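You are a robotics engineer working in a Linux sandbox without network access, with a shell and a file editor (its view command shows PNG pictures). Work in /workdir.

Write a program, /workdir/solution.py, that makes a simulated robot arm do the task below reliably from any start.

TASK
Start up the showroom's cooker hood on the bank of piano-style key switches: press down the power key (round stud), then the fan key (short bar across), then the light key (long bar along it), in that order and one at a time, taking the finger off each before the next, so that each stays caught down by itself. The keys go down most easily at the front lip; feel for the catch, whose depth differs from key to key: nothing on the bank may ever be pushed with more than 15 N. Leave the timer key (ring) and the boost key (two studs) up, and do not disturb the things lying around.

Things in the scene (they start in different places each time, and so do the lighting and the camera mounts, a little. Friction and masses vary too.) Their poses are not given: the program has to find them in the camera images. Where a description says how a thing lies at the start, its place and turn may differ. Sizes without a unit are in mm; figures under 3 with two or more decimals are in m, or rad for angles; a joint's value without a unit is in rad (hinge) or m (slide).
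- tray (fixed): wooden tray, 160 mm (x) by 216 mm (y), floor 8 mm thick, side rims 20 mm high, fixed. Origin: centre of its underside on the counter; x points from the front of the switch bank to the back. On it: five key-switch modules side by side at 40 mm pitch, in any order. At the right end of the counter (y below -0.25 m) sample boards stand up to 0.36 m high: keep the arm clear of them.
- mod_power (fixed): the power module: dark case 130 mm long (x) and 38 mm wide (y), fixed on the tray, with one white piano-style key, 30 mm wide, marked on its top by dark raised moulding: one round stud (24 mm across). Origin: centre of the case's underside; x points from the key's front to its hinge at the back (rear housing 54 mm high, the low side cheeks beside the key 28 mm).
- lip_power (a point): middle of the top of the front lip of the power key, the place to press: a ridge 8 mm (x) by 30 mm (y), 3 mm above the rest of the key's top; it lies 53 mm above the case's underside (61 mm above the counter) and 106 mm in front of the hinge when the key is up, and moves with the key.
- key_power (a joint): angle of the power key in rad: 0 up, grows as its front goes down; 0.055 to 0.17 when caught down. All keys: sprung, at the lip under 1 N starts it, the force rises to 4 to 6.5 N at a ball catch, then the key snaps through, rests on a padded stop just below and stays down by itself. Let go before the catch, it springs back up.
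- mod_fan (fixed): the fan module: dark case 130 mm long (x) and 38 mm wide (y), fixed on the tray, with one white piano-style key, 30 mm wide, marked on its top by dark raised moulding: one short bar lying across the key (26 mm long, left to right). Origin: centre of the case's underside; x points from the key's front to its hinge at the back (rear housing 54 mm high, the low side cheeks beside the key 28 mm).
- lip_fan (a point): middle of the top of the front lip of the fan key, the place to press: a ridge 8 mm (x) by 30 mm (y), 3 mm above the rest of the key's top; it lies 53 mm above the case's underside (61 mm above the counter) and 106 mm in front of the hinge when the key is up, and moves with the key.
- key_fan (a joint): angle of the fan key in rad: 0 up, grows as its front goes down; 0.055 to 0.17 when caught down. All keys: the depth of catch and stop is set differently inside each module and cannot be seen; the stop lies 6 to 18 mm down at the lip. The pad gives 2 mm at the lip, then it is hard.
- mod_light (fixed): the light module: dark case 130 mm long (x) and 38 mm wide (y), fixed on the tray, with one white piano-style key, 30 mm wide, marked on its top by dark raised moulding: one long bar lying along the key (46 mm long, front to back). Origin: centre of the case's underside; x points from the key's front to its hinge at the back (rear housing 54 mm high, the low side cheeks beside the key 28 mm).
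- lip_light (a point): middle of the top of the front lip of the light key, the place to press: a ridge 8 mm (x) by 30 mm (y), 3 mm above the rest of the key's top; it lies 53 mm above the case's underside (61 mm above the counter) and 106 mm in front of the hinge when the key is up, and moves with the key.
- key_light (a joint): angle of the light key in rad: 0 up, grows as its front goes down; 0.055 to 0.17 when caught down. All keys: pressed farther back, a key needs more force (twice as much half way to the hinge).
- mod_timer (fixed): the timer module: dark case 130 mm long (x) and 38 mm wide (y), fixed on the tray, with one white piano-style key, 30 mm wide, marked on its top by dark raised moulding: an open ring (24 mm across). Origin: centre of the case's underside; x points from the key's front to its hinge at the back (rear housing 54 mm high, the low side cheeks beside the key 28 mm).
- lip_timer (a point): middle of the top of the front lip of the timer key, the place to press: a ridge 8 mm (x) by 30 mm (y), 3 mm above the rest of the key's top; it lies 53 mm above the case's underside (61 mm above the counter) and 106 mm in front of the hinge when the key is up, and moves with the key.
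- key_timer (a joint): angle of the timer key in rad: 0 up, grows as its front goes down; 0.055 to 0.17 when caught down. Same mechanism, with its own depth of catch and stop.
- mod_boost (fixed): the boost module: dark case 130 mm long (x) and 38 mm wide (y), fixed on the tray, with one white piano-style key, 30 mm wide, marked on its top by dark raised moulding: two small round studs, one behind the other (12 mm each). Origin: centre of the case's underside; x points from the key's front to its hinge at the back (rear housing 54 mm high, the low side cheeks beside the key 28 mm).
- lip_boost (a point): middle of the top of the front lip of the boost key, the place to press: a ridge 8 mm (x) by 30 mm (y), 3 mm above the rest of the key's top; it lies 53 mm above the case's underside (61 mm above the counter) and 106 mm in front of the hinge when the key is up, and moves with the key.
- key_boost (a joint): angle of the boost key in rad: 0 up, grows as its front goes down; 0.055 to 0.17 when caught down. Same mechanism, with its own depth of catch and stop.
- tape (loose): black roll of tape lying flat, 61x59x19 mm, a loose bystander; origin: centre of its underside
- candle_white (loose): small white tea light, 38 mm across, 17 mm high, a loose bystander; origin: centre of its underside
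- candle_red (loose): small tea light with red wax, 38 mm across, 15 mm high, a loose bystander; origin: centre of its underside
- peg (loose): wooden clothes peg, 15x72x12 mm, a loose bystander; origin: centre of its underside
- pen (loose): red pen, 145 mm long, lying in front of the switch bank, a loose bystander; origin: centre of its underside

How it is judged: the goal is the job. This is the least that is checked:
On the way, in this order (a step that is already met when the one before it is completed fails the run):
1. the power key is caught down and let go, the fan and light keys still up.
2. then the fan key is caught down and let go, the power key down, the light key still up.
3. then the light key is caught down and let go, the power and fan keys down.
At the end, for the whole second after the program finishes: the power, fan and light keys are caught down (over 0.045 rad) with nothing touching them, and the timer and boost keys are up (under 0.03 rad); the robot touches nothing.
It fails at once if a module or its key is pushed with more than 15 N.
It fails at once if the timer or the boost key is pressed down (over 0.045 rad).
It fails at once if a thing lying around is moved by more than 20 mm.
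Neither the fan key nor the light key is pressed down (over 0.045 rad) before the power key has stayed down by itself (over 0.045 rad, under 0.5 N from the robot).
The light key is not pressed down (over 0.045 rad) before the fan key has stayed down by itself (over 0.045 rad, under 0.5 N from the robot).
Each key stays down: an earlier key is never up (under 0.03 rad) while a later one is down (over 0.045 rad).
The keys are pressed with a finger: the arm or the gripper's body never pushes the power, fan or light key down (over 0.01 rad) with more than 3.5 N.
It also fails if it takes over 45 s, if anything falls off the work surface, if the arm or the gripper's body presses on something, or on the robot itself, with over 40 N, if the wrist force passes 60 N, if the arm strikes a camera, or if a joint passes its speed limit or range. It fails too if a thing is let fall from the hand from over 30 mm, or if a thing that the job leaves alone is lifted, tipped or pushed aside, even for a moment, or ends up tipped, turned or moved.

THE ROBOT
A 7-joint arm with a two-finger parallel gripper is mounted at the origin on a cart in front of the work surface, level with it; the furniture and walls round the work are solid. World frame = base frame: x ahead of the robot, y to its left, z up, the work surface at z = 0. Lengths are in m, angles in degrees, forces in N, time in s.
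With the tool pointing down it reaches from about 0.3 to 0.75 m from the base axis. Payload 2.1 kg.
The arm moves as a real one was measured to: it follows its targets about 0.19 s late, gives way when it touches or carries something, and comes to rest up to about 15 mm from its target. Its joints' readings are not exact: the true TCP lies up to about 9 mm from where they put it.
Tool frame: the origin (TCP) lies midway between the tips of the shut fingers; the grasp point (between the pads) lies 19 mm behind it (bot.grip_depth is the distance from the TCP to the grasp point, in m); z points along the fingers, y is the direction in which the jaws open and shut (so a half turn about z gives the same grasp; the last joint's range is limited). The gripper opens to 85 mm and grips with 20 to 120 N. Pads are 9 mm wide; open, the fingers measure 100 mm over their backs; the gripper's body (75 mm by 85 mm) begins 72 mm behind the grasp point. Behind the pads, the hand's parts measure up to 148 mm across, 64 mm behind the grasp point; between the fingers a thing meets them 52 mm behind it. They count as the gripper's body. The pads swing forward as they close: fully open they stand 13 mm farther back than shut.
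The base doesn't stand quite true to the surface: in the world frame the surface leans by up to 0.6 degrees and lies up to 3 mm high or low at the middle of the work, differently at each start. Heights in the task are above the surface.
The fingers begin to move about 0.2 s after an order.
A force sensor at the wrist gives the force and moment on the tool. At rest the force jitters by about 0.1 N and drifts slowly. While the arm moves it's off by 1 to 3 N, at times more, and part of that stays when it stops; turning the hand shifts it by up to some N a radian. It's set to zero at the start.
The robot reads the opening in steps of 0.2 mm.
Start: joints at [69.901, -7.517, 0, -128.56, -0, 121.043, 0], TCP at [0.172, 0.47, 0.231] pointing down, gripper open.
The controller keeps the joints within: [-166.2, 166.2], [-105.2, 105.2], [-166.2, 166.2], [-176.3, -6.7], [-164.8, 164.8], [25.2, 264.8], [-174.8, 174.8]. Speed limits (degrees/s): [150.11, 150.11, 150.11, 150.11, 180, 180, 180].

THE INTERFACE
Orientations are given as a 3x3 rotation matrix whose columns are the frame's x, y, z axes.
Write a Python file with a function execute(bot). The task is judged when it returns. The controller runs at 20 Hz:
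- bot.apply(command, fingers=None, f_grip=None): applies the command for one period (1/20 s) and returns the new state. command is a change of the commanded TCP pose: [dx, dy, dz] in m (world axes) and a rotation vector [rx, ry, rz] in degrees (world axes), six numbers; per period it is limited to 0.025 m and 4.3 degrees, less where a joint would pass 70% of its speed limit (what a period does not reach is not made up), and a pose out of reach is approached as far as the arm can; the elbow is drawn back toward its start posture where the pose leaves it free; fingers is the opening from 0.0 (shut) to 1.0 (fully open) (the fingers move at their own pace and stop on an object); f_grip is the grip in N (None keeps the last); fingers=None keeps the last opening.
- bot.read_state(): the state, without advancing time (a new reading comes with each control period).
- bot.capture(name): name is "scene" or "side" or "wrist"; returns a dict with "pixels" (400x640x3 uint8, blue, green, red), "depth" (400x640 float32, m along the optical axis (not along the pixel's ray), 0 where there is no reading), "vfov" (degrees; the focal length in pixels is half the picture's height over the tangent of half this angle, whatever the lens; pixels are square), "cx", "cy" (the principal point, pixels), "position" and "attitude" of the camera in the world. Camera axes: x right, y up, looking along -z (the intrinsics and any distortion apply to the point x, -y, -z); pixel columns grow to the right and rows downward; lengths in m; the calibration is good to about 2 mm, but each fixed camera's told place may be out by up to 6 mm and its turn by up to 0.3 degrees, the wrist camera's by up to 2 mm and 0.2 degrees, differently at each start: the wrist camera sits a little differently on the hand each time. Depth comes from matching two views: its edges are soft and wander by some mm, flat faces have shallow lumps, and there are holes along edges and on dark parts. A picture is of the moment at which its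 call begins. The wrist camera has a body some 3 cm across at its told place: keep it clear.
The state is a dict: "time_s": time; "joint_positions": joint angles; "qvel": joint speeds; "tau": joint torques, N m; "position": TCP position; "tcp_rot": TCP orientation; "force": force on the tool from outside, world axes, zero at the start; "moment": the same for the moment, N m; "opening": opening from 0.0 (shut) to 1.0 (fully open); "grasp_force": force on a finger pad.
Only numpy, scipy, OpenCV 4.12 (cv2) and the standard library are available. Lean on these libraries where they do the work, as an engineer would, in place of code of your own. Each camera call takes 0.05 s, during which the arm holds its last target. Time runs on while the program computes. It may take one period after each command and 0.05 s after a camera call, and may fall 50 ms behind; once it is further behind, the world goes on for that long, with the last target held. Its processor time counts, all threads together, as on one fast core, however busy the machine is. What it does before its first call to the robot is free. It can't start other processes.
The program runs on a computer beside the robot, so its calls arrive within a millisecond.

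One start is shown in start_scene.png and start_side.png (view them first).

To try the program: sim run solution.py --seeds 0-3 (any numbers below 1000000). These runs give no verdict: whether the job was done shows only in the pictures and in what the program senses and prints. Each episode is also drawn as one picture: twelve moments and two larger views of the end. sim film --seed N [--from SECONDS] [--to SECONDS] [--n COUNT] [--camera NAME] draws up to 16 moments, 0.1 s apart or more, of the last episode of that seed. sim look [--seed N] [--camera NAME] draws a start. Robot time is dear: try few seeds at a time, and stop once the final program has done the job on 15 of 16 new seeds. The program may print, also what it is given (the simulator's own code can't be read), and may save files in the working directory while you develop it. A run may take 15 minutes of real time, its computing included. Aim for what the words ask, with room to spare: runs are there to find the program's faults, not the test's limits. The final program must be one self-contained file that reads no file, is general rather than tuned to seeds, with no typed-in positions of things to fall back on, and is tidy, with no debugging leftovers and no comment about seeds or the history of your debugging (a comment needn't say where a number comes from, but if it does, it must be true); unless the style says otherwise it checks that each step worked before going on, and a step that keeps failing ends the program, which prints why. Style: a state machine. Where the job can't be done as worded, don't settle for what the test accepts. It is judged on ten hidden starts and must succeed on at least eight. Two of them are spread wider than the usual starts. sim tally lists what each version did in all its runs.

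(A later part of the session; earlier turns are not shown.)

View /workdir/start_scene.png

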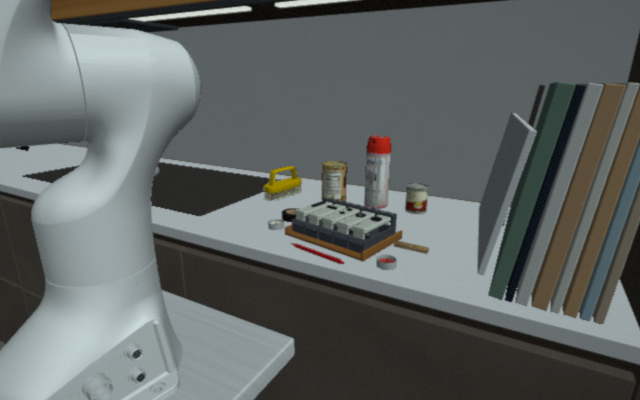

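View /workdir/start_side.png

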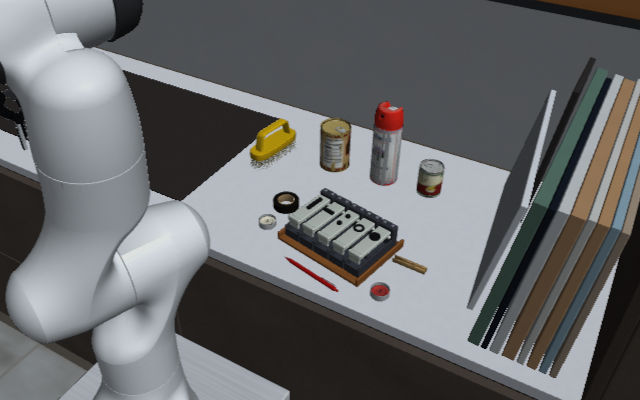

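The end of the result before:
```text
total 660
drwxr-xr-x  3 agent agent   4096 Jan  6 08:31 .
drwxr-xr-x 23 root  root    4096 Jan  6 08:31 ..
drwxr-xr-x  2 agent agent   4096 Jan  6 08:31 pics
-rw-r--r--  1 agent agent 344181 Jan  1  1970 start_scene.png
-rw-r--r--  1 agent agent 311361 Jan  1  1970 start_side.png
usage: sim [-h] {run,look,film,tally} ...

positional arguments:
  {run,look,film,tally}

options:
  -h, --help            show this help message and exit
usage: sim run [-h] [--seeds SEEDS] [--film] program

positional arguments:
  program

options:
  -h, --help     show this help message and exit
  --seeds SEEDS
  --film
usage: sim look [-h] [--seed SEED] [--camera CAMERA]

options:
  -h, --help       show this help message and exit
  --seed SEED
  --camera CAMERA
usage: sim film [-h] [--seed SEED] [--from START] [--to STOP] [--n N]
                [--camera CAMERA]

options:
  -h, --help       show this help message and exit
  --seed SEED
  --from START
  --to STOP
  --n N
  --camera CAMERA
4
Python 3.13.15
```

```bash
cd /workdir; mkdir -p dev; cat > dev/probe0.py <<'E'
import numpy as np, pickle, time
def execute(bot):
    s=bot.read_state(); print(s, bot.grip_depth, [a for a in dir(bot) if not a.startswith('_')])
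    d={}
    for n in ('scene','side','wrist'):
        c=bot.capture(n); d[n]=c
        print(n,{k:v for k,v in c.items() if k not in('pixels','depth')})
    d['s']=s
    pickle.dump(d,open('/workdir/dev/p0_%d.pkl'%(time.time()*1000),'wb'))
E
sim run dev/probe0.py --seeds 0; sim look --seed 1 --camera side; sim look --seed 2 --camera side; sim look --seed 0 --camera wrist; ls pics dev
```

```text
seed 0: ran (1.45 s)
  peaks (forces smoothed over 0.04 s; joint_speed as a share of its limit): {'wrist_N': 0.03, 'joint_speed': 0.0}
  printed:
    {'time_s': 0.0, 'joint_positions': array([ 6.99006235e+01, -7.39230618e+00,  4.32113162e-04, -1.28565632e+02,
           -8.07597712e-06,  1.21038370e+02,  4.25998648e-04]), 'qvel': array([-0.1525951 , -0.06895046, -0.13427972,  0.00655381,  0.06793644,
            0.2657951 ,  0.03795218]), 'tau': array([ -0.08747353, -26.74818309,  -0.20208747,  23.31694971,
             0.67347049,   2.43464804,   0.07368865]), 'position': array([0.17172191, 0.46927848, 0.23017376]), 'tcp_rot': array([[ 3.43648415e-01,  9.39098032e-01, -8.08397520e-04],
           [ 9.39095426e-01, -3.43649366e-01, -2.21235088e-03],
           [-2.35541965e-03,  1.10845834e-06, -9.99997226e-01]]), 'force': array([0., 0., 0.]), 'moment': array([-0.00397239, -0.00256949, -0.0059751 ]), 'grasp_force': 0.0, 'opening': 1.0004683840749415} 0.0187 ['PlanningError', 'apply', 'capture', 'grip_depth', 'read_state']
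    scene {'vfov': 54.83687976914182, 'cx': 317.9535041335436, 'cy': 204.76267635341378, 'position': array([-0.22167257, -0.43468198,  0.30700834]), 'attitude': array([[ 0.49770106,  0.24986325, -0.83057932],
           [-0.86658761,  0.10314426, -0.4882491 ],
           [-0.03632601,  0.96277184,  0.2678634 ]])}
    side {'vfov': 35.88158705515244, 'cx': 315.04357698842944, 'cy': 201.6029575605518, 'position': array([-0.39883737, -0.48095974,  0.87199041]), 'attitude': array([[ 0.44882509,  0.55404805, -0.70113251],
           [-0.8933018 ,  0.25725074, -0.36855657],
           [-0.02383119,  0.79174037,  0.61039271]])}
    wrist {'vfov': 58.93057115382069, 'cx': 318.1293208275189, 'cy': 196.49878182197884, 'position': array([0.16487882, 0.38423817, 0.40170211]), 'attitude': array([[-9.39072579e-01, -3.28852895e-01, -9.99923222e-02],
           [ 3.43718331e-01, -8.98990700e-01, -2.71428499e-01],
           [-6.32120154e-04, -2.89260255e-01,  9.57250284e-01]])}
1 run
picture: /workdir/pics/look_1.png
picture: /workdir/pics/look_2.png
picture: /workdir/pics/look_3.png
dev:
p0_1799224356789.pkl
probe0.py

pics:
look_1.png
look_2.png
look_3.png
```

View /workdir/pics/look_1.png

View /workdir/pics/look_2.png

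View /workdir/pics/look_3.png

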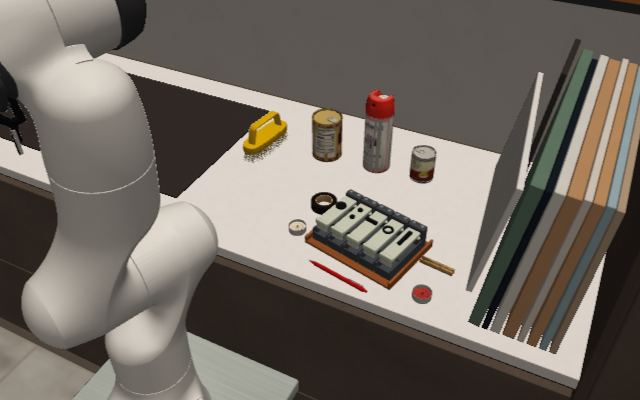

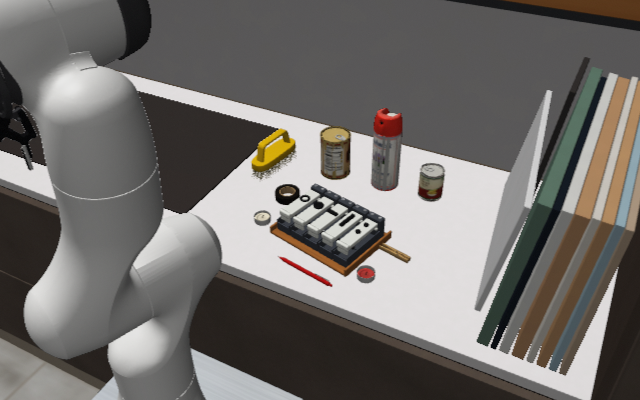

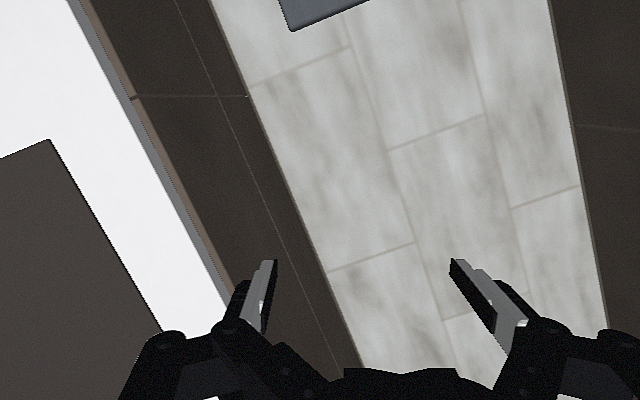

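```bash
cd /workdir; cat > dev/util.py <<'E'
import numpy as np, cv2, pickle, glob
def cloud(c):
    h,w=c['depth'].shape; f=h/2/np.tan(np.radians(c['vfov'])/2)
    u,v=np.meshgrid(np.arange(w),np.arange(h)); d=c['depth']
    P=np.stack([(u-c['cx'])/f*d,-(v-c['cy'])/f*d,-d],-1)
    return P@c['attitude'].T+c['position']
E
cat > dev/v0.py <<'E'
from util import *
d=pickle.load(open(sorted(glob.glob('p0_*'))[0],'rb'))
ims=[]
for n in('scene','side'):
    c=d[n];P=cloud(c);ok=c['depth']>0
    p=P[ok];col=c['pixels'][ok];o=np.argsort(p[:,2]);p=p[o];col=col[o]
    im=np.zeros((700,600,3),np.uint8);hm=im.copy()
    r=((0.95-p[:,0])*1000).astype(int);cc=((0.25-p[:,1])*1000).astype(int)
    k=(r>=0)&(r<699)&(cc>=0)&(cc<599)&(p[:,2]<0.4)
    hc=cv2.applyColorMap(np.clip((p[k,2]+.02)/.15*255,0,255).astype(np.uint8)[:,None],cv2.COLORMAP_JET)[:,0]
    for a in(0,1):
      for b in(0,1):
        im[r[k]+a,cc[k]+b]=col[k];hm[r[k]+a,cc[k]+b]=hc
    ims.append(np.hstack([im,hm]))
    hi=p[(p[:,2]>0.38)&(p[:,0]>0.4)&(abs(p[:,1])<.25)&(p[:,0]<0.88)]
    if len(hi):print(n,hi.min(0),hi.max(0))
cv2.imwrite('v.png',np.vstack(ims))
s=d['s'];print(s['tcp_rot'].T@(d['wrist']['position']-s['position']),s['tcp_rot'].T@d['wrist']['attitude'])
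E
cd dev; python3 v0.py
```

View /workdir/dev/v.png

```text
scene [ 0.61830585 -0.11391536  0.53025849] [0.87999146 0.24950861 0.54971147]
[-0.08261661  0.02279791 -0.1713342 ] [[ 7.49984581e-05 -9.56566501e-01 -2.91514191e-01]
 [-9.99999798e-01  1.12156880e-04 -6.25300458e-04]
 [ 6.30836793e-04  2.91514179e-01 -9.56566300e-01]]
```

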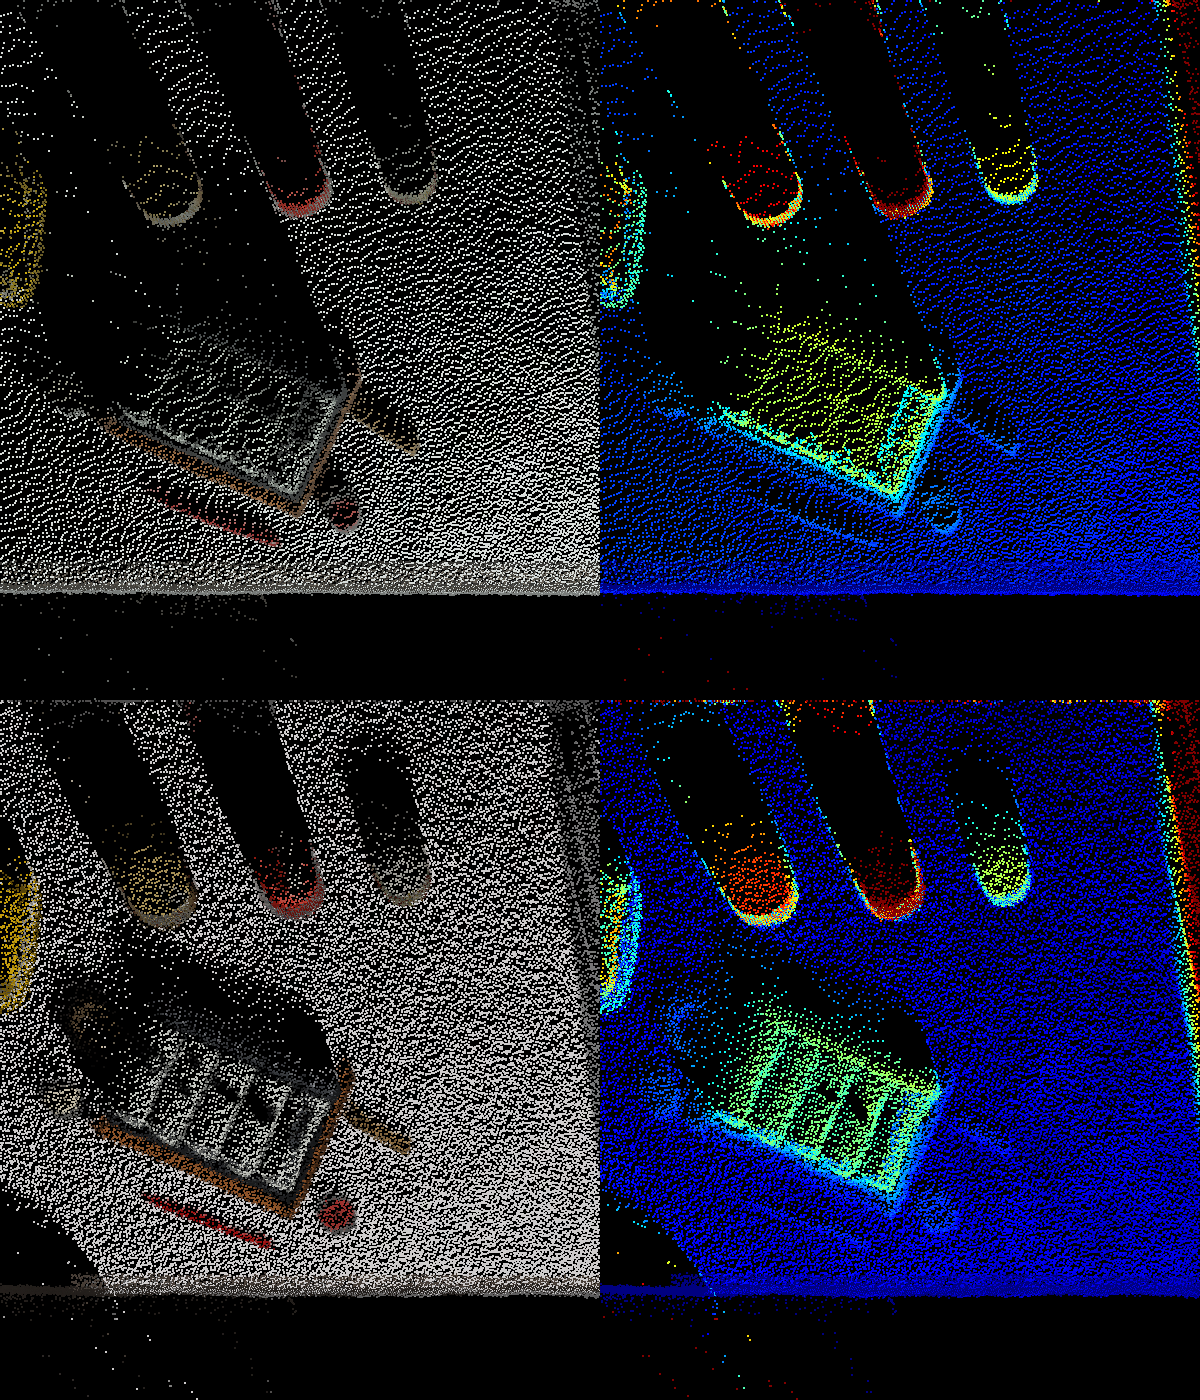

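```bash
cd /workdir; cat > dev/probe1.py <<'E'
import numpy as np, pickle, time, cv2
from scipy.spatial.transform import Rotation as Rot
def cloud(c):
    h,w=c['depth'].shape; f=h/2/np.tan(np.radians(c['vfov'])/2)
    u,v=np.meshgrid(np.arange(w),np.arange(h)); d=c['depth']
    P=np.stack([(u-c['cx'])/f*d,-(v-c['cy'])/f*d,-d],-1)
    return P@c['attitude'].T+c['position']
def coarse(c):
    p=cloud(c)[c['depth']>0]
    p=p[(p[:,0]>.3)&(p[:,0]<.85)&(p[:,1]>-.25)&(p[:,1]<.4)&(p[:,2]>.038)&(p[:,2]<.075)]
    ij=((p[:,:2]-[.3,-.25])/.004).astype(int)
    g=np.zeros((140,165),np.uint8);g[ij[:,0],ij[:,1]]=1
    g=cv2.morphologyEx(g,cv2.MORPH_CLOSE,np.ones((3,3)));g=cv2.morphologyEx(g,cv2.MORPH_OPEN,np.ones((5,5)))
    n,l,st,_=cv2.connectedComponentsWithStats(g);k=1+np.argmax(st[1:,4])
    q=p[l[ij[:,0],ij[:,1]]==k,:2]
    (x,y),(a,b),ang=cv2.minAreaRect((q*1000).astype(np.float32))
    if a>b: a,b,ang=b,a,ang+90
    ang=(ang+90)%180-90
    print(x,y,a,b,ang);return np.array([x,y])/1000,np.radians(ang)
def down(yaw): return Rot.from_euler('z',yaw).as_matrix()@np.diag([1,-1,-1.])
def execute(bot):
    d={};log=[]
    for n in('scene','side'): d[n]=bot.capture(n)
    c,yaw=coarse(d['side'])
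    s=bot.read_state();cp=s['position'].copy();cR=s['tcp_rot'].copy()
    def step(dp,dr=np.zeros(3),f=None):
        nonlocal cp,cR,s
        s=bot.apply(np.r_[dp,np.degrees(dr)],fingers=f);cp=cp+dp;cR=Rot.from_rotvec(dr).as_matrix()@cR
        log.append(dict(s,cp=cp.copy(),cR=cR.copy()))
    def move(p,R,T,f=None):
        n=int(T*20);D=p-cp;W=Rot.from_matrix(R@cR.T).as_rotvec()
        t=np.linspace(0,1,n+1);w=np.diff(t*t*(3-2*t))
        for a in w: step(D*a,W*a,f)
    def wait(T,f=None):
        for _ in range(int(T*20)): step(np.zeros(3),f=f)
    ex=np.array([np.cos(yaw),np.sin(yaw),0]);R=down(yaw)
    def snap(n):
        d[n]=bot.capture('wrist');d[n]['s']=bot.read_state();print(n,s['time_s'],(s['position']-cp)*1000,np.degrees(Rot.from_matrix(s['tcp_rot']@cR.T).as_rotvec()),s['force'])
    move(np.r_[c,.15]-.02*ex,R,2.6);wait(1);snap('w1')
    move(np.r_[c,.11]-.055*ex,R,1,0.);wait(1);snap('w2')
    move(np.r_[c,.085]-.055*ex,R,1);wait(1);snap('w3')
    d['side2']=bot.capture('side');d['scene2']=bot.capture('scene')
    for i in range(30): step(np.array([0,0,.0004]))
    for i in range(50): step(np.array([0,0,-.0003]))
    wait(.5)
    d['log']=log
    pickle.dump(d,open('/workdir/dev/p1_%d.pkl'%(time.time()*1000),'wb'))
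E
sim run dev/probe1.py --seeds 0-1; cd dev; cat > v1.py <<'E'
from util import *
import sys
rows=[]
for f in sorted(glob.glob('p1_*')):
    d=pickle.load(open(f,'rb'))
    rows.append(np.hstack([d[k]['pixels'] for k in('w1','w3','scene2')]))
    rows.append(np.hstack([cv2.applyColorMap(np.clip(cloud(d[k])[...,2]/.1*255,0,255).astype(np.uint8),cv2.COLORMAP_JET)*(d[k]['depth']>0)[...,None] for k in('w1','w3')]+[d['side2']['pixels']]))
    for k in('w1','w2','w3'):
        s=d[k]['s'];print(s['tcp_rot'].T@(d[k]['position']-s['position']))
cv2.imwrite('v.png',np.vstack(rows))
E
python3 v1.py; python3 -c "import matplotlib"
```

View /workdir/dev/v.png

```text
seed 0: ran (13.75 s)
  peaks (forces smoothed over 0.04 s; joint_speed as a share of its limit): {'wrist_N': 0.77, 'joint_speed': 0.19}
  printed:
    557.5557861328125 27.203231811523438 140.0912628173828 211.87940979003906 -26.012516021728516
    w1 3.7 [-5.50975978 -2.19785724 -2.18630995] [-0.40159781  0.26580249  0.89532371] [ 5.54303766 -9.03912262 -0.05606333]
    w2 5.75 [-0.90382972  0.18341502 -1.54093599] [0.07323016 0.8652658  0.61312855] [ 5.64986219 -9.17319454 -0.21998638]
    w3 7.8 [-2.06554554  0.31445899  0.20797893] [0.16503354 0.76700065 0.56924524] [ 5.80108916 -8.84015626 -0.14065112]
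seed 1: ran (13.75 s)
  peaks (forces smoothed over 0.04 s; joint_speed as a share of its limit): {'wrist_N': 0.94, 'joint_speed': 0.26}
  printed:
    515.60205078125 -137.72747802734375 143.58164978027344 207.51242065429688 -11.409278869628906
    w1 3.7 [-5.99047459 -0.25352989 -1.88985174] [-0.68318156  0.46186364 -0.27531845] [-6.30597733  0.47185745  0.03336772]
    w2 5.75 [-0.33547414 -1.13086355 -2.5342966 ] [-0.42177668  1.04067062 -0.45203563] [-6.13545467  0.63544294  0.07786531]
    w3 7.8 [-2.27778593 -1.01361007  0.42061301] [-0.59424778  0.87528317 -0.40793205] [-6.34481853  0.46210851  0.4739076 ]
seed 0 drawn, picture: /workdir/pics/film_3_0.png
seed 1 drawn, picture: /workdir/pics/film_3_1.png
2 run
[-0.08262196  0.02281121 -0.17134179]
[-0.08261963  0.02279607 -0.17133987]
[-0.08261706  0.02279536 -0.17134465]
[-0.0826158   0.02285134 -0.17134955]
[-0.08261477  0.02280377 -0.1713413 ]
[-0.08261113  0.02280882 -0.17134063]
Traceback (most recent call last):
  File "<string>", line 1, in <module>
    import matplotlib
ModuleNotFoundError: No module named 'matplotlib'
```

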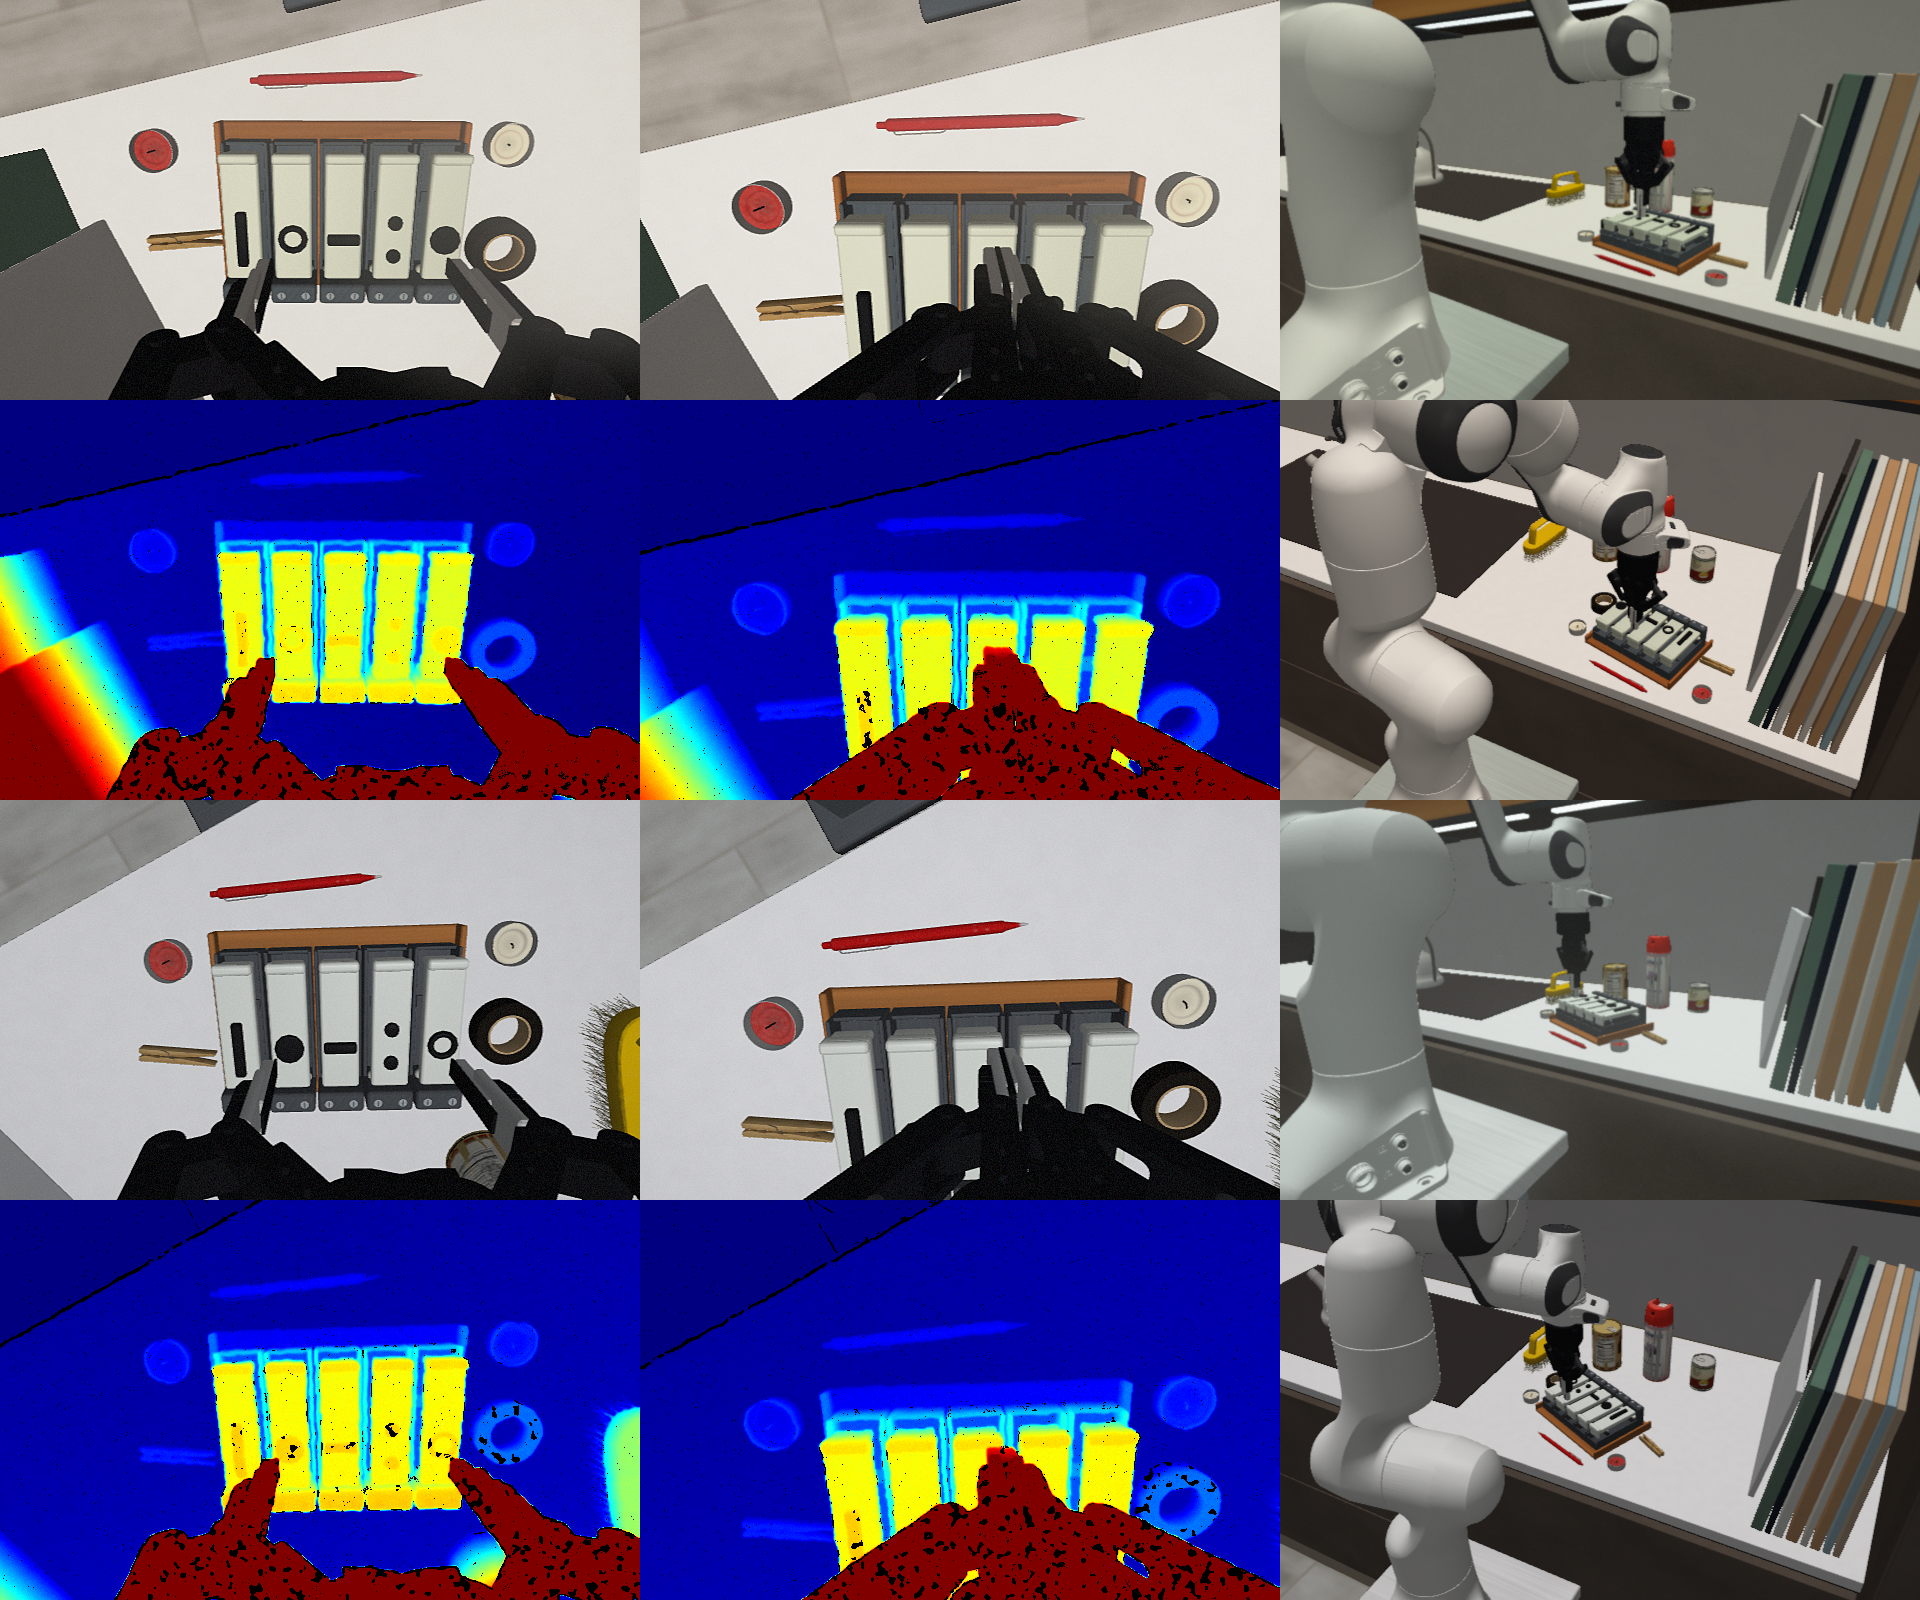

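```bash
cd /workdir/dev; cat > v2.py <<'E'
from util import *
np.set_printoptions(precision=1,suppress=True,linewidth=200)
fs=sorted(glob.glob('p1_*'));ims=[]
for f in fs:
    d=pickle.load(open(f,'rb'))
    for n in('side','scene','w1'):
        p=cloud(d[n])[d[n]['depth']>0]
        print(n)
        for z0 in (.03,.1,.2,.3):
            out=[]
            for x0 in(.4,.45,.5,.55,.6,.65):
                q=p[(p[:,1]<-.26)&(p[:,1]>-.6)&(p[:,0]>x0)&(p[:,0]<x0+.05)&(p[:,2]>z0)&(p[:,2]<z0+.07)]
                out.append(np.percentile(q[:,1],99)*1000 if len(q)>10 else np.nan)
            print(z0,np.array(out))
    p=cloud(d['scene'])[d['scene']['depth']>0];hi=p[(p[:,2]>0.4)&(p[:,0]>0.45)&(abs(p[:,1])<.3)&(p[:,0]<0.88)];print('hood',hi.min(0)*1000)
    c=d['w3'];s=c['s'];P=(cloud(c)-s['position'])@s['tcp_rot']*1000
    ims.append(cv2.resize(c['pixels'][200:320,300:420],None,fx=6,fy=6,interpolation=cv2.INTER_CUBIC))
    for T in([0,0,0],[-4.5,0,0],[-4.5,7,0],[-4.5,-7,0]):
        q=c['attitude'].T@(s['position']+s['tcp_rot']@np.array(T)/1000-c['position']);F=200/np.tan(np.radians(c['vfov'])/2)
        u=c['cx']+F*q[0]/-q[2];v=c['cy']-F*q[1]/-q[2];cv2.circle(ims[-1],(int((u-300+.5)*6),int((v-200+.5)*6)),3,(0,0,255),-1)
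    print(c['vfov'],c['cx'],c['cy'])
    for v in range(244,275,3):print(v,P[v,352],P[v,362])
for l in d['log'][40::3]: print(round(l['time_s'],2),l['cp']*1000,(l['position']-l['cp'])*1000,l['force'],l['opening'].__round__(2))
print(d['log'][-1]['joint_positions'])
cv2.imwrite('v.png',np.hstack(ims))
E
python3 v2.py
```

View /workdir/dev/v.png

View /workdir/pics/film_3_1.png

```text
side
0.03 [-389.2 -361.5 -355.9 -347.9 -343.2 -337.7]
0.1 [-401.2 -372.8 -365.8 -362.6 -356.8 -351.7]
0.2 [-411.  -390.7 -383.4 -378.4 -373.1 -367.9]
0.3 [-423.7 -426.  -425.2 -426.4 -427.7 -427.3]
scene
0.03 [-386.8 -356.2 -351.3 -346.2 -340.5 -333.5]
0.1 [-395.4 -368.6 -361.5 -355.3 -350.9 -344.7]
0.2 [-407.3 -386.9 -380.5 -374.2 -369.1 -363.5]
0.3 [-420.2 -419.5    nan    nan    nan    nan]
w1
0.03 [-392.1 -365.1 -358.6 -348.9 -356.1    nan]
0.1 [   nan -375.  -368.9 -362.7    nan    nan]
0.2 [nan nan nan nan nan nan]
0.3 [nan nan nan nan nan nan]
hood [ 622.5 -128.5  521.6]
58.93057115382069 318.1293208275189 196.49878182197884
244 [ 7.3  2.5 25.1] [ 7.3 -3.6 25.1]
247 [-0.5  4.6  4.1] [ 1.5 -1.4  8.4]
250 [-3.1  5.5 -4.9] [-2.9  0.3 -4.5]
253 [-2.7  5.7 -7.6] [ -82.6   22.8 -171.3]
256 [ -7.4   7.  -20.3] [ -3.2   1.2 -12. ]
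259 [ -7.1   7.2 -22.8] [ -3.7   1.7 -16.1]
262 [ -7.4   7.6 -26.5] [ -3.4   1.9 -18.7]
265 [ -7.2   7.8 -28.9] [ -3.6   2.3 -22. ]
268 [ -7.9   8.2 -33. ] [ -3.3   2.6 -24.5]
271 [ -7.8   8.4 -35.4] [ -2.7   2.8 -26.2]
274 [ -7.2   8.5 -37. ] [ -3.5   3.3 -30.3]
side
0.03 [-383.9 -357.1 -349.3 -343.5 -335.6 -329.4]
0.1 [-396.6 -367.5 -362.1 -355.7 -350.9 -340.8]
0.2 [-404.7 -386.  -378.9 -374.  -368.7 -360.4]
0.3 [-421.3 -420.9 -421.2 -421.8 -422.9 -421.2]
scene
0.03 [-391.1 -360.3 -353.7 -348.  -340.3 -335. ]
0.1 [-399.1 -372.5 -366.1 -361.1 -355.2 -350.4]
0.2 [-411.4 -391.4 -385.2 -378.9 -373.2 -367.2]
0.3 [-424.3 -425.4 -424.9    nan    nan    nan]
w1
0.03 [   nan    nan    nan -350.2 -260.9    nan]
0.1 [nan nan nan nan nan nan]
0.2 [nan nan nan nan nan nan]
0.3 [nan nan nan nan nan nan]
hood [ 616.3 -114.3  530.1]
58.93057115382069 318.1293208275189 196.49878182197884
244 [ 5.1  3.  20.4] [ 7.1 -3.5 24.7]
247 [1.2 4.2 7.9] [-0.4 -0.8  4.3]
250 [-3.2  5.5 -5.3] [ -82.6   22.8 -171.3]
253 [-3.   5.8 -8.2] [ -82.6   22.8 -171.3]
256 [ -7.4   7.  -20.5] [ -2.5   1.  -10.6]
259 [ -7.3   7.3 -23.2] [ -2.1   1.3 -13.1]
262 [ -7.3   7.5 -26.3] [ -1.9   1.6 -15.8]
265 [ -6.4   7.6 -27.4] [ -3.1   2.3 -21.2]
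268 [ -6.3   7.9 -30.1] [ -4.8   3.  -27.2]
271 [ -5.8   8.  -31.8] [ -6.6   3.8 -33.3]
274 [ -5.2   8.1 -33.5] [ -7.4   4.3 -37.3]
2.15 [497.2  85.9 159.2] [-39.3  28.6   8.2] [ 5.2 -6.  -0.7] 1.0
2.3 [516.1  63.6 155.1] [-35.1  23.    7.4] [ 6.  -6.5  1. ] 1.0
2.45 [530.   47.2 152.1] [-29.4  16.5   5.7] [ 5.9 -7.5 -0.5] 1.0
2.6 [538.   37.8 150.3] [-21.6   8.5   3.2] [ 5.6 -9.7 -0.1] 1.0
2.75 [539.6  36.  150. ] [-12.3  -1.5   0.3] [ 6.4 -8.6 -1. ] 1.0
2.9 [539.6  36.  150. ] [-7.3 -5.6 -1.6] [ 6.2 -9.6  0. ] 1.0
3.05 [539.6  36.  150. ] [-6.  -4.2 -2.1] [ 5.7 -9.2  0.2] 1.0
3.2 [539.6  36.  150. ] [-5.7 -2.7 -1.9] [ 5.5 -9.1 -0.1] 1.0
3.35 [539.6  36.  150. ] [-5.6 -2.4 -2. ] [ 5.6 -9.1  0.2] 1.0
3.5 [539.6  36.  150. ] [-5.6 -2.5 -2.1] [ 5.7 -8.9 -0.1] 1.0
3.65 [539.6  36.  150. ] [-5.5 -2.3 -2.2] [ 5.5 -9.  -0.1] 1.0
3.85 [538.7  36.4 148.9] [-4.6 -2.4 -1.1] [ 5.6 -9.  -0.1] 1.0
4.0 [534.7  38.4 143.7] [-0.7 -3.8  3.9] [ 5.3 -8.9 -0.4] 0.93
4.15 [528.5  41.4 135.9] [ 4.5 -5.  10. ] [ 5.9 -9.4  0. ] 0.67
4.3 [521.5  44.8 127. ] [ 7.6 -5.2 12.5] [ 6.  -9.3  0.5] 0.4
4.45 [514.9  48.  118.6] [ 7.8 -4.6 11.3] [ 6.1 -8.5 -0.7] 0.14
4.6 [510.   50.4 112.4] [ 5.8 -3.3  8.1] [ 6.  -8.6 -0.3] 0.0
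4.75 [508.1  51.3 110. ] [ 2.2 -1.4  3.1] [ 5.2 -9.6  0.2] 0.0
4.9 [508.1  51.3 110. ] [-0.8 -0.1 -0.8] [ 5.7 -9.1 -0.2] 0.0
5.05 [508.1  51.3 110. ] [-1.1  0.  -1.4] [ 5.4 -9.1 -0.1] 0.0
5.2 [508.1  51.3 110. ] [-0.9 -0.2 -1.4] [ 5.5 -9.2 -0.4] 0.0
5.35 [508.1  51.3 110. ] [-0.9 -0.2 -1.5] [ 5.7 -8.8  0.2] 0.0
5.5 [508.1  51.3 110. ] [-0.9 -0.  -1.5] [ 5.4 -9.1 -0.3] 0.0
5.65 [508.1  51.3 110. ] [-0.9  0.1 -1.5] [ 5.4 -9.   0. ] 0.0
5.85 [508.1  51.3 109.8] [-0.9  0.3 -1.4] [ 5.6 -9.1 -0.2] 0.0
6.0 [508.1  51.3 107.4] [-0.9  0.3  1. ] [ 5.9 -9.   0.1] 0.0
6.15 [508.1  51.3 103. ] [-0.9  0.4  5. ] [ 5.7 -9.1  0.1] 0.0
6.3 [508.1  51.3  97.5] [-1.5  0.3  8.1] [ 5.2 -9.5  0.2] 0.0
6.45 [508.1  51.3  92. ] [-2.1  0.2  8.8] [ 5.5 -8.8 -0.1] 0.0
6.6 [508.1  51.3  87.6] [-2.3  0.   7.3] [ 5.3 -9.3 -0.2] 0.0
6.75 [508.1  51.3  85.2] [-2.4 -0.1  4.5] [ 5.7 -9.1  0. ] 0.0
6.9 [508.1  51.3  85. ] [-2.2 -0.1  1.3] [ 5.3 -9.1  0.4] 0.0
7.05 [508.1  51.3  85. ] [-2.2 -0.1  0.2] [ 5.6 -9.2 -0. ] 0.0
7.2 [508.1  51.3  85. ] [-2.1 -0.   0.3] [ 5.5 -8.9 -0.2] 0.0
7.35 [508.1  51.3  85. ] [-2.   0.1  0.2] [ 5.7 -8.7  0.2] 0.0
7.5 [508.1  51.3  85. ] [-2.   0.2  0.2] [ 5.6 -9.2 -0.1] 0.0
7.65 [508.1  51.3  85. ] [-2.1  0.2  0.2] [ 5.6 -9.1  0. ] 0.0
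7.8 [508.1  51.3  85. ] [-2.1  0.3  0.2] [ 5.8 -8.8 -0.1] 0.0
8.1 [508.1  51.3  86.2] [-2.1  0.4 -1. ] [ 5.8 -8.7  0. ] 0.0
8.25 [508.1  51.3  87.4] [-2.1  0.5 -2.2] [ 5.7 -9.1  0.1] 0.0
8.4 [508.1  51.3  88.6] [-2.1  0.5 -3.4] [ 5.6 -9.2 -0.1] 0.0
8.55 [508.1  51.3  89.8] [-2.1  0.6 -4.6] [ 5.5 -9.  -0.1] 0.0
8.7 [508.1  51.3  91. ] [-2.1  0.7 -5.8] [ 5.7 -9.  -0.1] 0.0
8.85 [508.1  51.3  92.2] [-2.1  0.7 -7. ] [ 5.7 -9.  -0.2] 0.0
9.0 [508.1  51.3  93.4] [-2.1  0.8 -8.1] [ 5.6 -9.2 -0. ] 0.0
9.15 [508.1  51.3  94.6] [-1.7  0.9 -8.5] [ 5.7 -9.2 -0.1] 0.0
9.3 [508.1  51.3  95.8] [-1.1  1.1 -8.5] [ 5.6 -9.2 -0.1] 0.0
9.45 [508.1  51.3  97. ] [-0.6  1.2 -8.5] [ 5.6 -9.   0. ] 0.0
9.6 [508.1  51.3  96.1] [-0.1  1.3 -6.6] [ 5.9 -9.2  0.4] 0.0
9.75 [508.1  51.3  95.2] [ 0.   1.3 -5.5] [ 5.4 -9.3  0. ] 0.0
9.9 [508.1  51.3  94.3] [ 0.   1.4 -4.6] [ 5.5 -9.  -0.1] 0.0
10.05 [508.1  51.3  93.4] [ 0.   1.4 -3.7] [ 5.5 -9.2 -0.2] 0.0
10.2 [508.1  51.3  92.5] [-0.   1.4 -2.8] [ 5.5 -9.2  0. ] 0.0
10.35 [508.1  51.3  91.6] [-0.   1.5 -1.9] [ 5.6 -9.2 -0.1] 0.0
10.5 [508.1  51.3  90.7] [-0.   1.5 -1. ] [ 5.6 -9.1  0.1] 0.0
10.65 [508.1  51.3  89.8] [-0.   1.5 -0.1] [ 5.7 -9.1  0.1] 0.0
10.8 [508.1  51.3  88.9] [-0.   1.5  0.8] [ 5.5 -9.1 -0.1] 0.0
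10.95 [508.1  51.3  88. ] [-0.1  1.5  1.6] [ 5.7 -9.2  0. ] 0.0
11.1 [508.1  51.3  87.1] [-0.5  1.5  1.9] [ 5.6 -9.5 -0.1] 0.0
11.25 [508.1  51.3  86.2] [-0.9  1.5  2. ] [ 5.6 -9.1 -0. ] 0.0
11.4 [508.1  51.3  85.3] [-1.3  1.4  2. ] [ 5.5 -9.3 -0. ] 0.0
11.55 [508.1  51.3  84.4] [-1.7  1.4  2.1] [ 5.7 -8.9 -0.1] 0.0
11.7 [508.1  51.3  83.5] [-2.   1.4  2.2] [ 5.5 -9.2 -0.2] 0.0
11.85 [508.1  51.3  82.6] [-2.   1.4  2.3] [ 5.5 -9.2  0.1] 0.0
12.0 [508.1  51.3  82. ] [-2.   1.4  2. ] [ 5.8 -9.2 -0.1] 0.0
12.15 [508.1  51.3  82. ] [-2.   1.4  1.2] [ 5.9 -9.1 -0.2] 0.0
12.3 [508.1  51.3  82. ] [-2.   1.4  0.9] [ 5.5 -8.9 -0.3] 0.0
12.45 [508.1  51.3  82. ] [-1.9  1.4  0.9] [ 5.6 -9.1 -0. ] 0.0
[   7.1    7.7   -1.4 -134.5    1.1  141.4   30.5]
```

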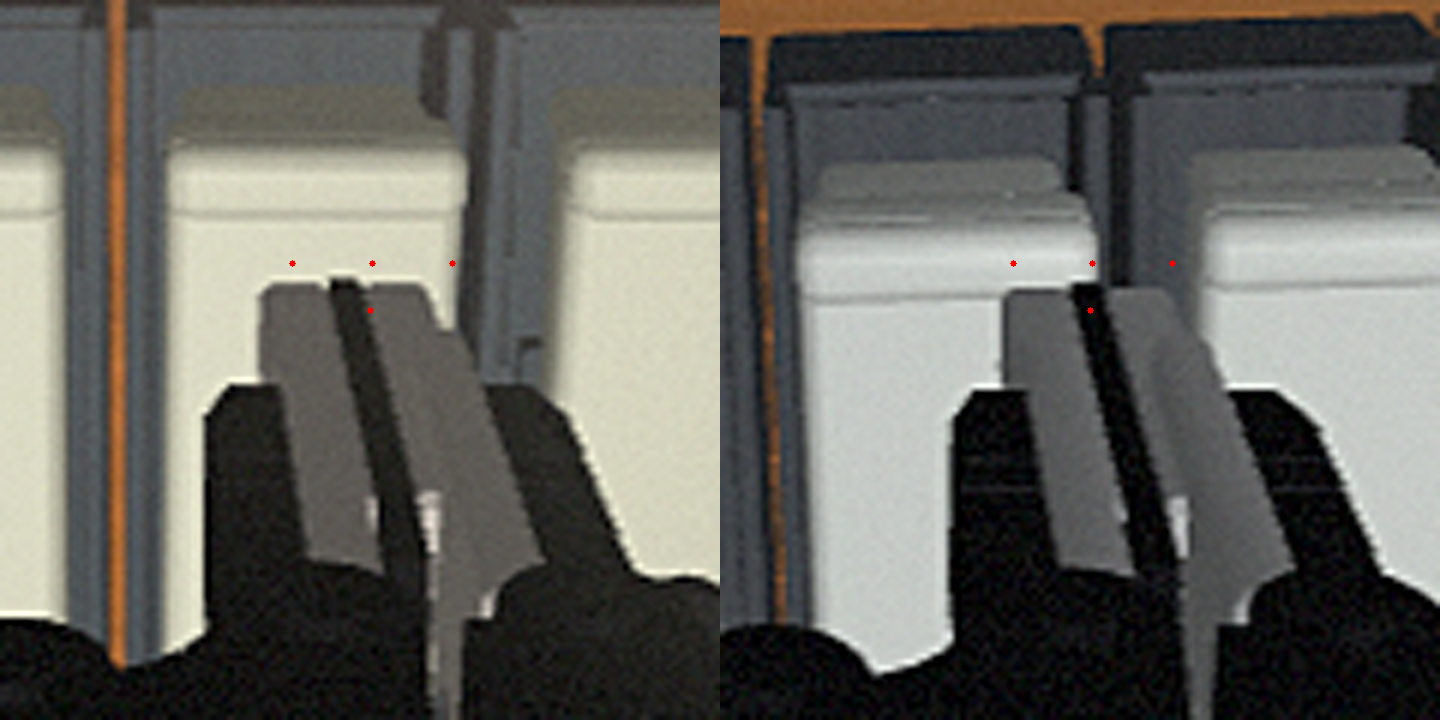

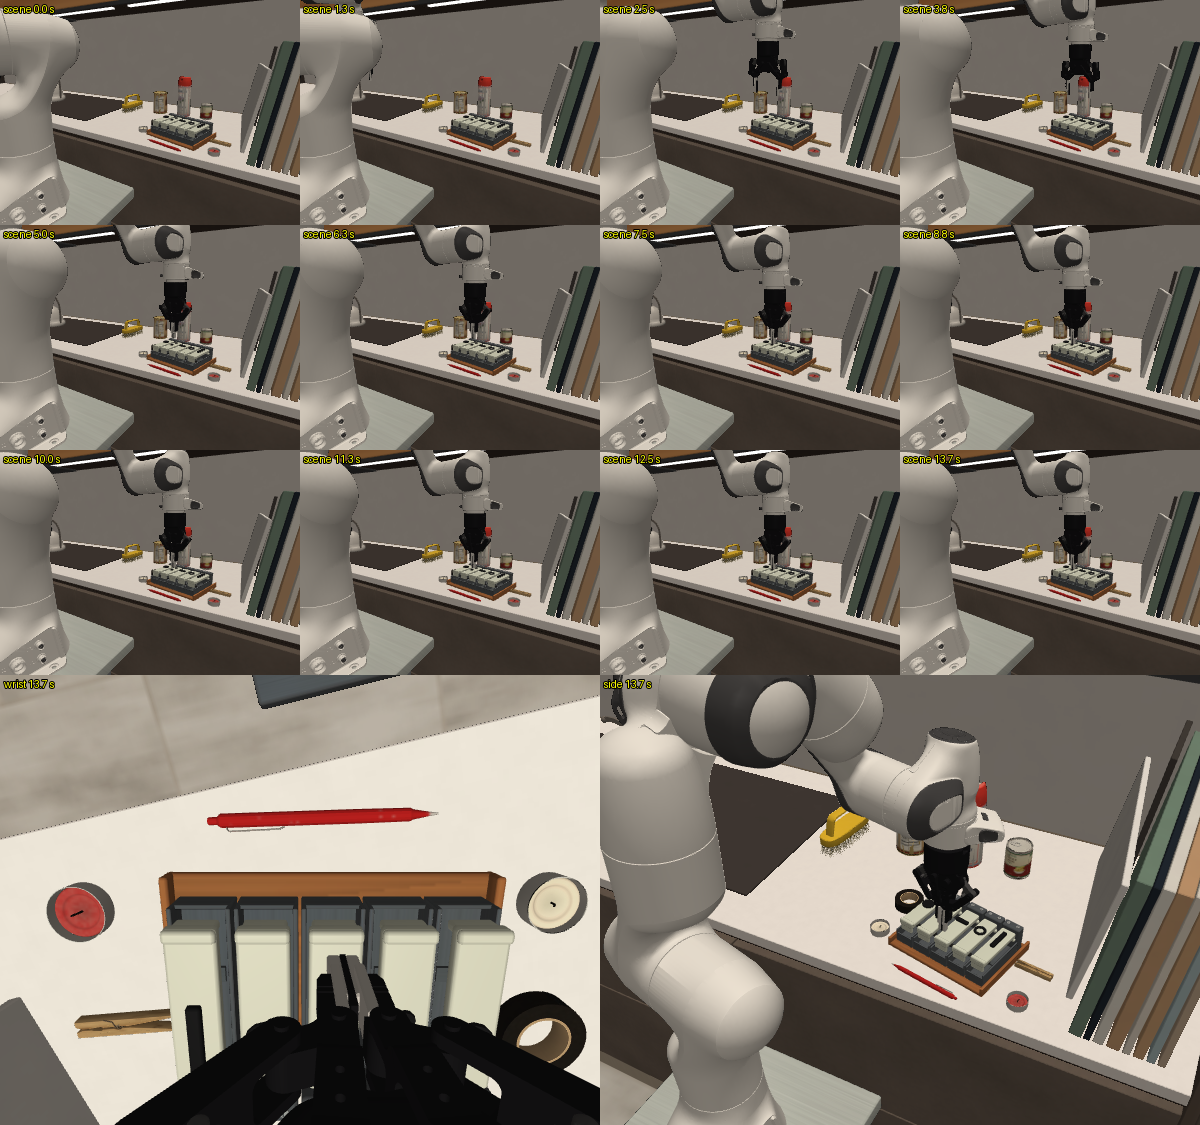

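```bash
cd /workdir/dev; cat > v3.py <<'E'
from util import *
np.set_printoptions(precision=3,suppress=True,linewidth=200)
fs=sorted(glob.glob('p1_*'));rows=[]
for f,(cx,cy,yaw) in zip(fs,[(.5156,-.1377,-11.4+1),(.5575,.027,-26+3)]):
    d=pickle.load(open(f,'rb'));a=np.radians(yaw);R=np.array([[np.cos(a),-np.sin(a),0],[np.sin(a),np.cos(a),0],[0,0,1]])
    row=[]
    for n in('w1','w3'):
        c=d[n];P=(cloud(c)-[cx,cy,0])@R;ok=c['depth']>0
        k=ok&(abs(P[...,0])<.04)&(abs(P[...,1])<.09)&(P[...,2]>.05)&(P[...,2]<.07);z=np.median(P[k][:,2]);print(z)
        X,Y=np.meshgrid(np.arange(-.1,.1,.0005),np.arange(-.12,.12,.0005),indexing='ij')
        q=(np.stack([X,Y,X*0+z],-1)@R.T+[cx,cy,0]-c['position'])@c['attitude'];F=200/np.tan(np.radians(c['vfov'])/2)
        u=(c['cx']+F*q[...,0]/-q[...,2]).astype('f');v=(c['cy']-F*q[...,1]/-q[...,2]).astype('f')
        o=cv2.remap(c['pixels'],u,v,cv2.INTER_LINEAR)
        pr=np.zeros((400,480,3),np.uint8);k=ok&(abs(P[...,1]+.04)<.008);p=P[k]
        for pp,col in zip(p,c['pixels'][k]):
            cv2.circle(pr,(int(pp[2]*6000),int((pp[0]+.1)*2000)),1,tuple(int(x) for x in np.maximum(col,70)),-1)
        row+=[o,pr]
    rows.append(np.hstack(row))
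cv2.imwrite('v.png',np.vstack(rows))
def fk(q):
    a=[0,0,0,.0825,-.0825,0,.088];dd=[.333,0,.316,0,.384,0,0];al=np.array([0,-1,1,1,-1,1,1])*np.pi/2;T=np.eye(4);out=[]
    for i in range(7):
        c,s,ca,sa=np.cos(q[i]),np.sin(q[i]),np.cos(al[i]),np.sin(al[i])
        T=T@np.array([[c,-s,0,a[i]],[s*ca,c*ca,-sa,-sa*dd[i]],[s*sa,c*sa,ca,ca*dd[i]],[0,0,0,1]]);out.append(T[:3,3])
    return np.array(out)
s=d['w1']['s'];print(fk(np.radians(s['joint_positions'])),s['position'])
E
python3 v3.py
```

View /workdir/dev/v.png

```text
0.060611524938661065
0.06050763611890189
0.0626550415585101
0.06254337158584733
[[0.    0.    0.333]
 [0.    0.    0.333]
 [0.025 0.008 0.648]
 [0.107 0.014 0.641]
 [0.448 0.031 0.447]
 [0.448 0.031 0.447]
 [0.535 0.036 0.446]] [0.534 0.034 0.148]
```

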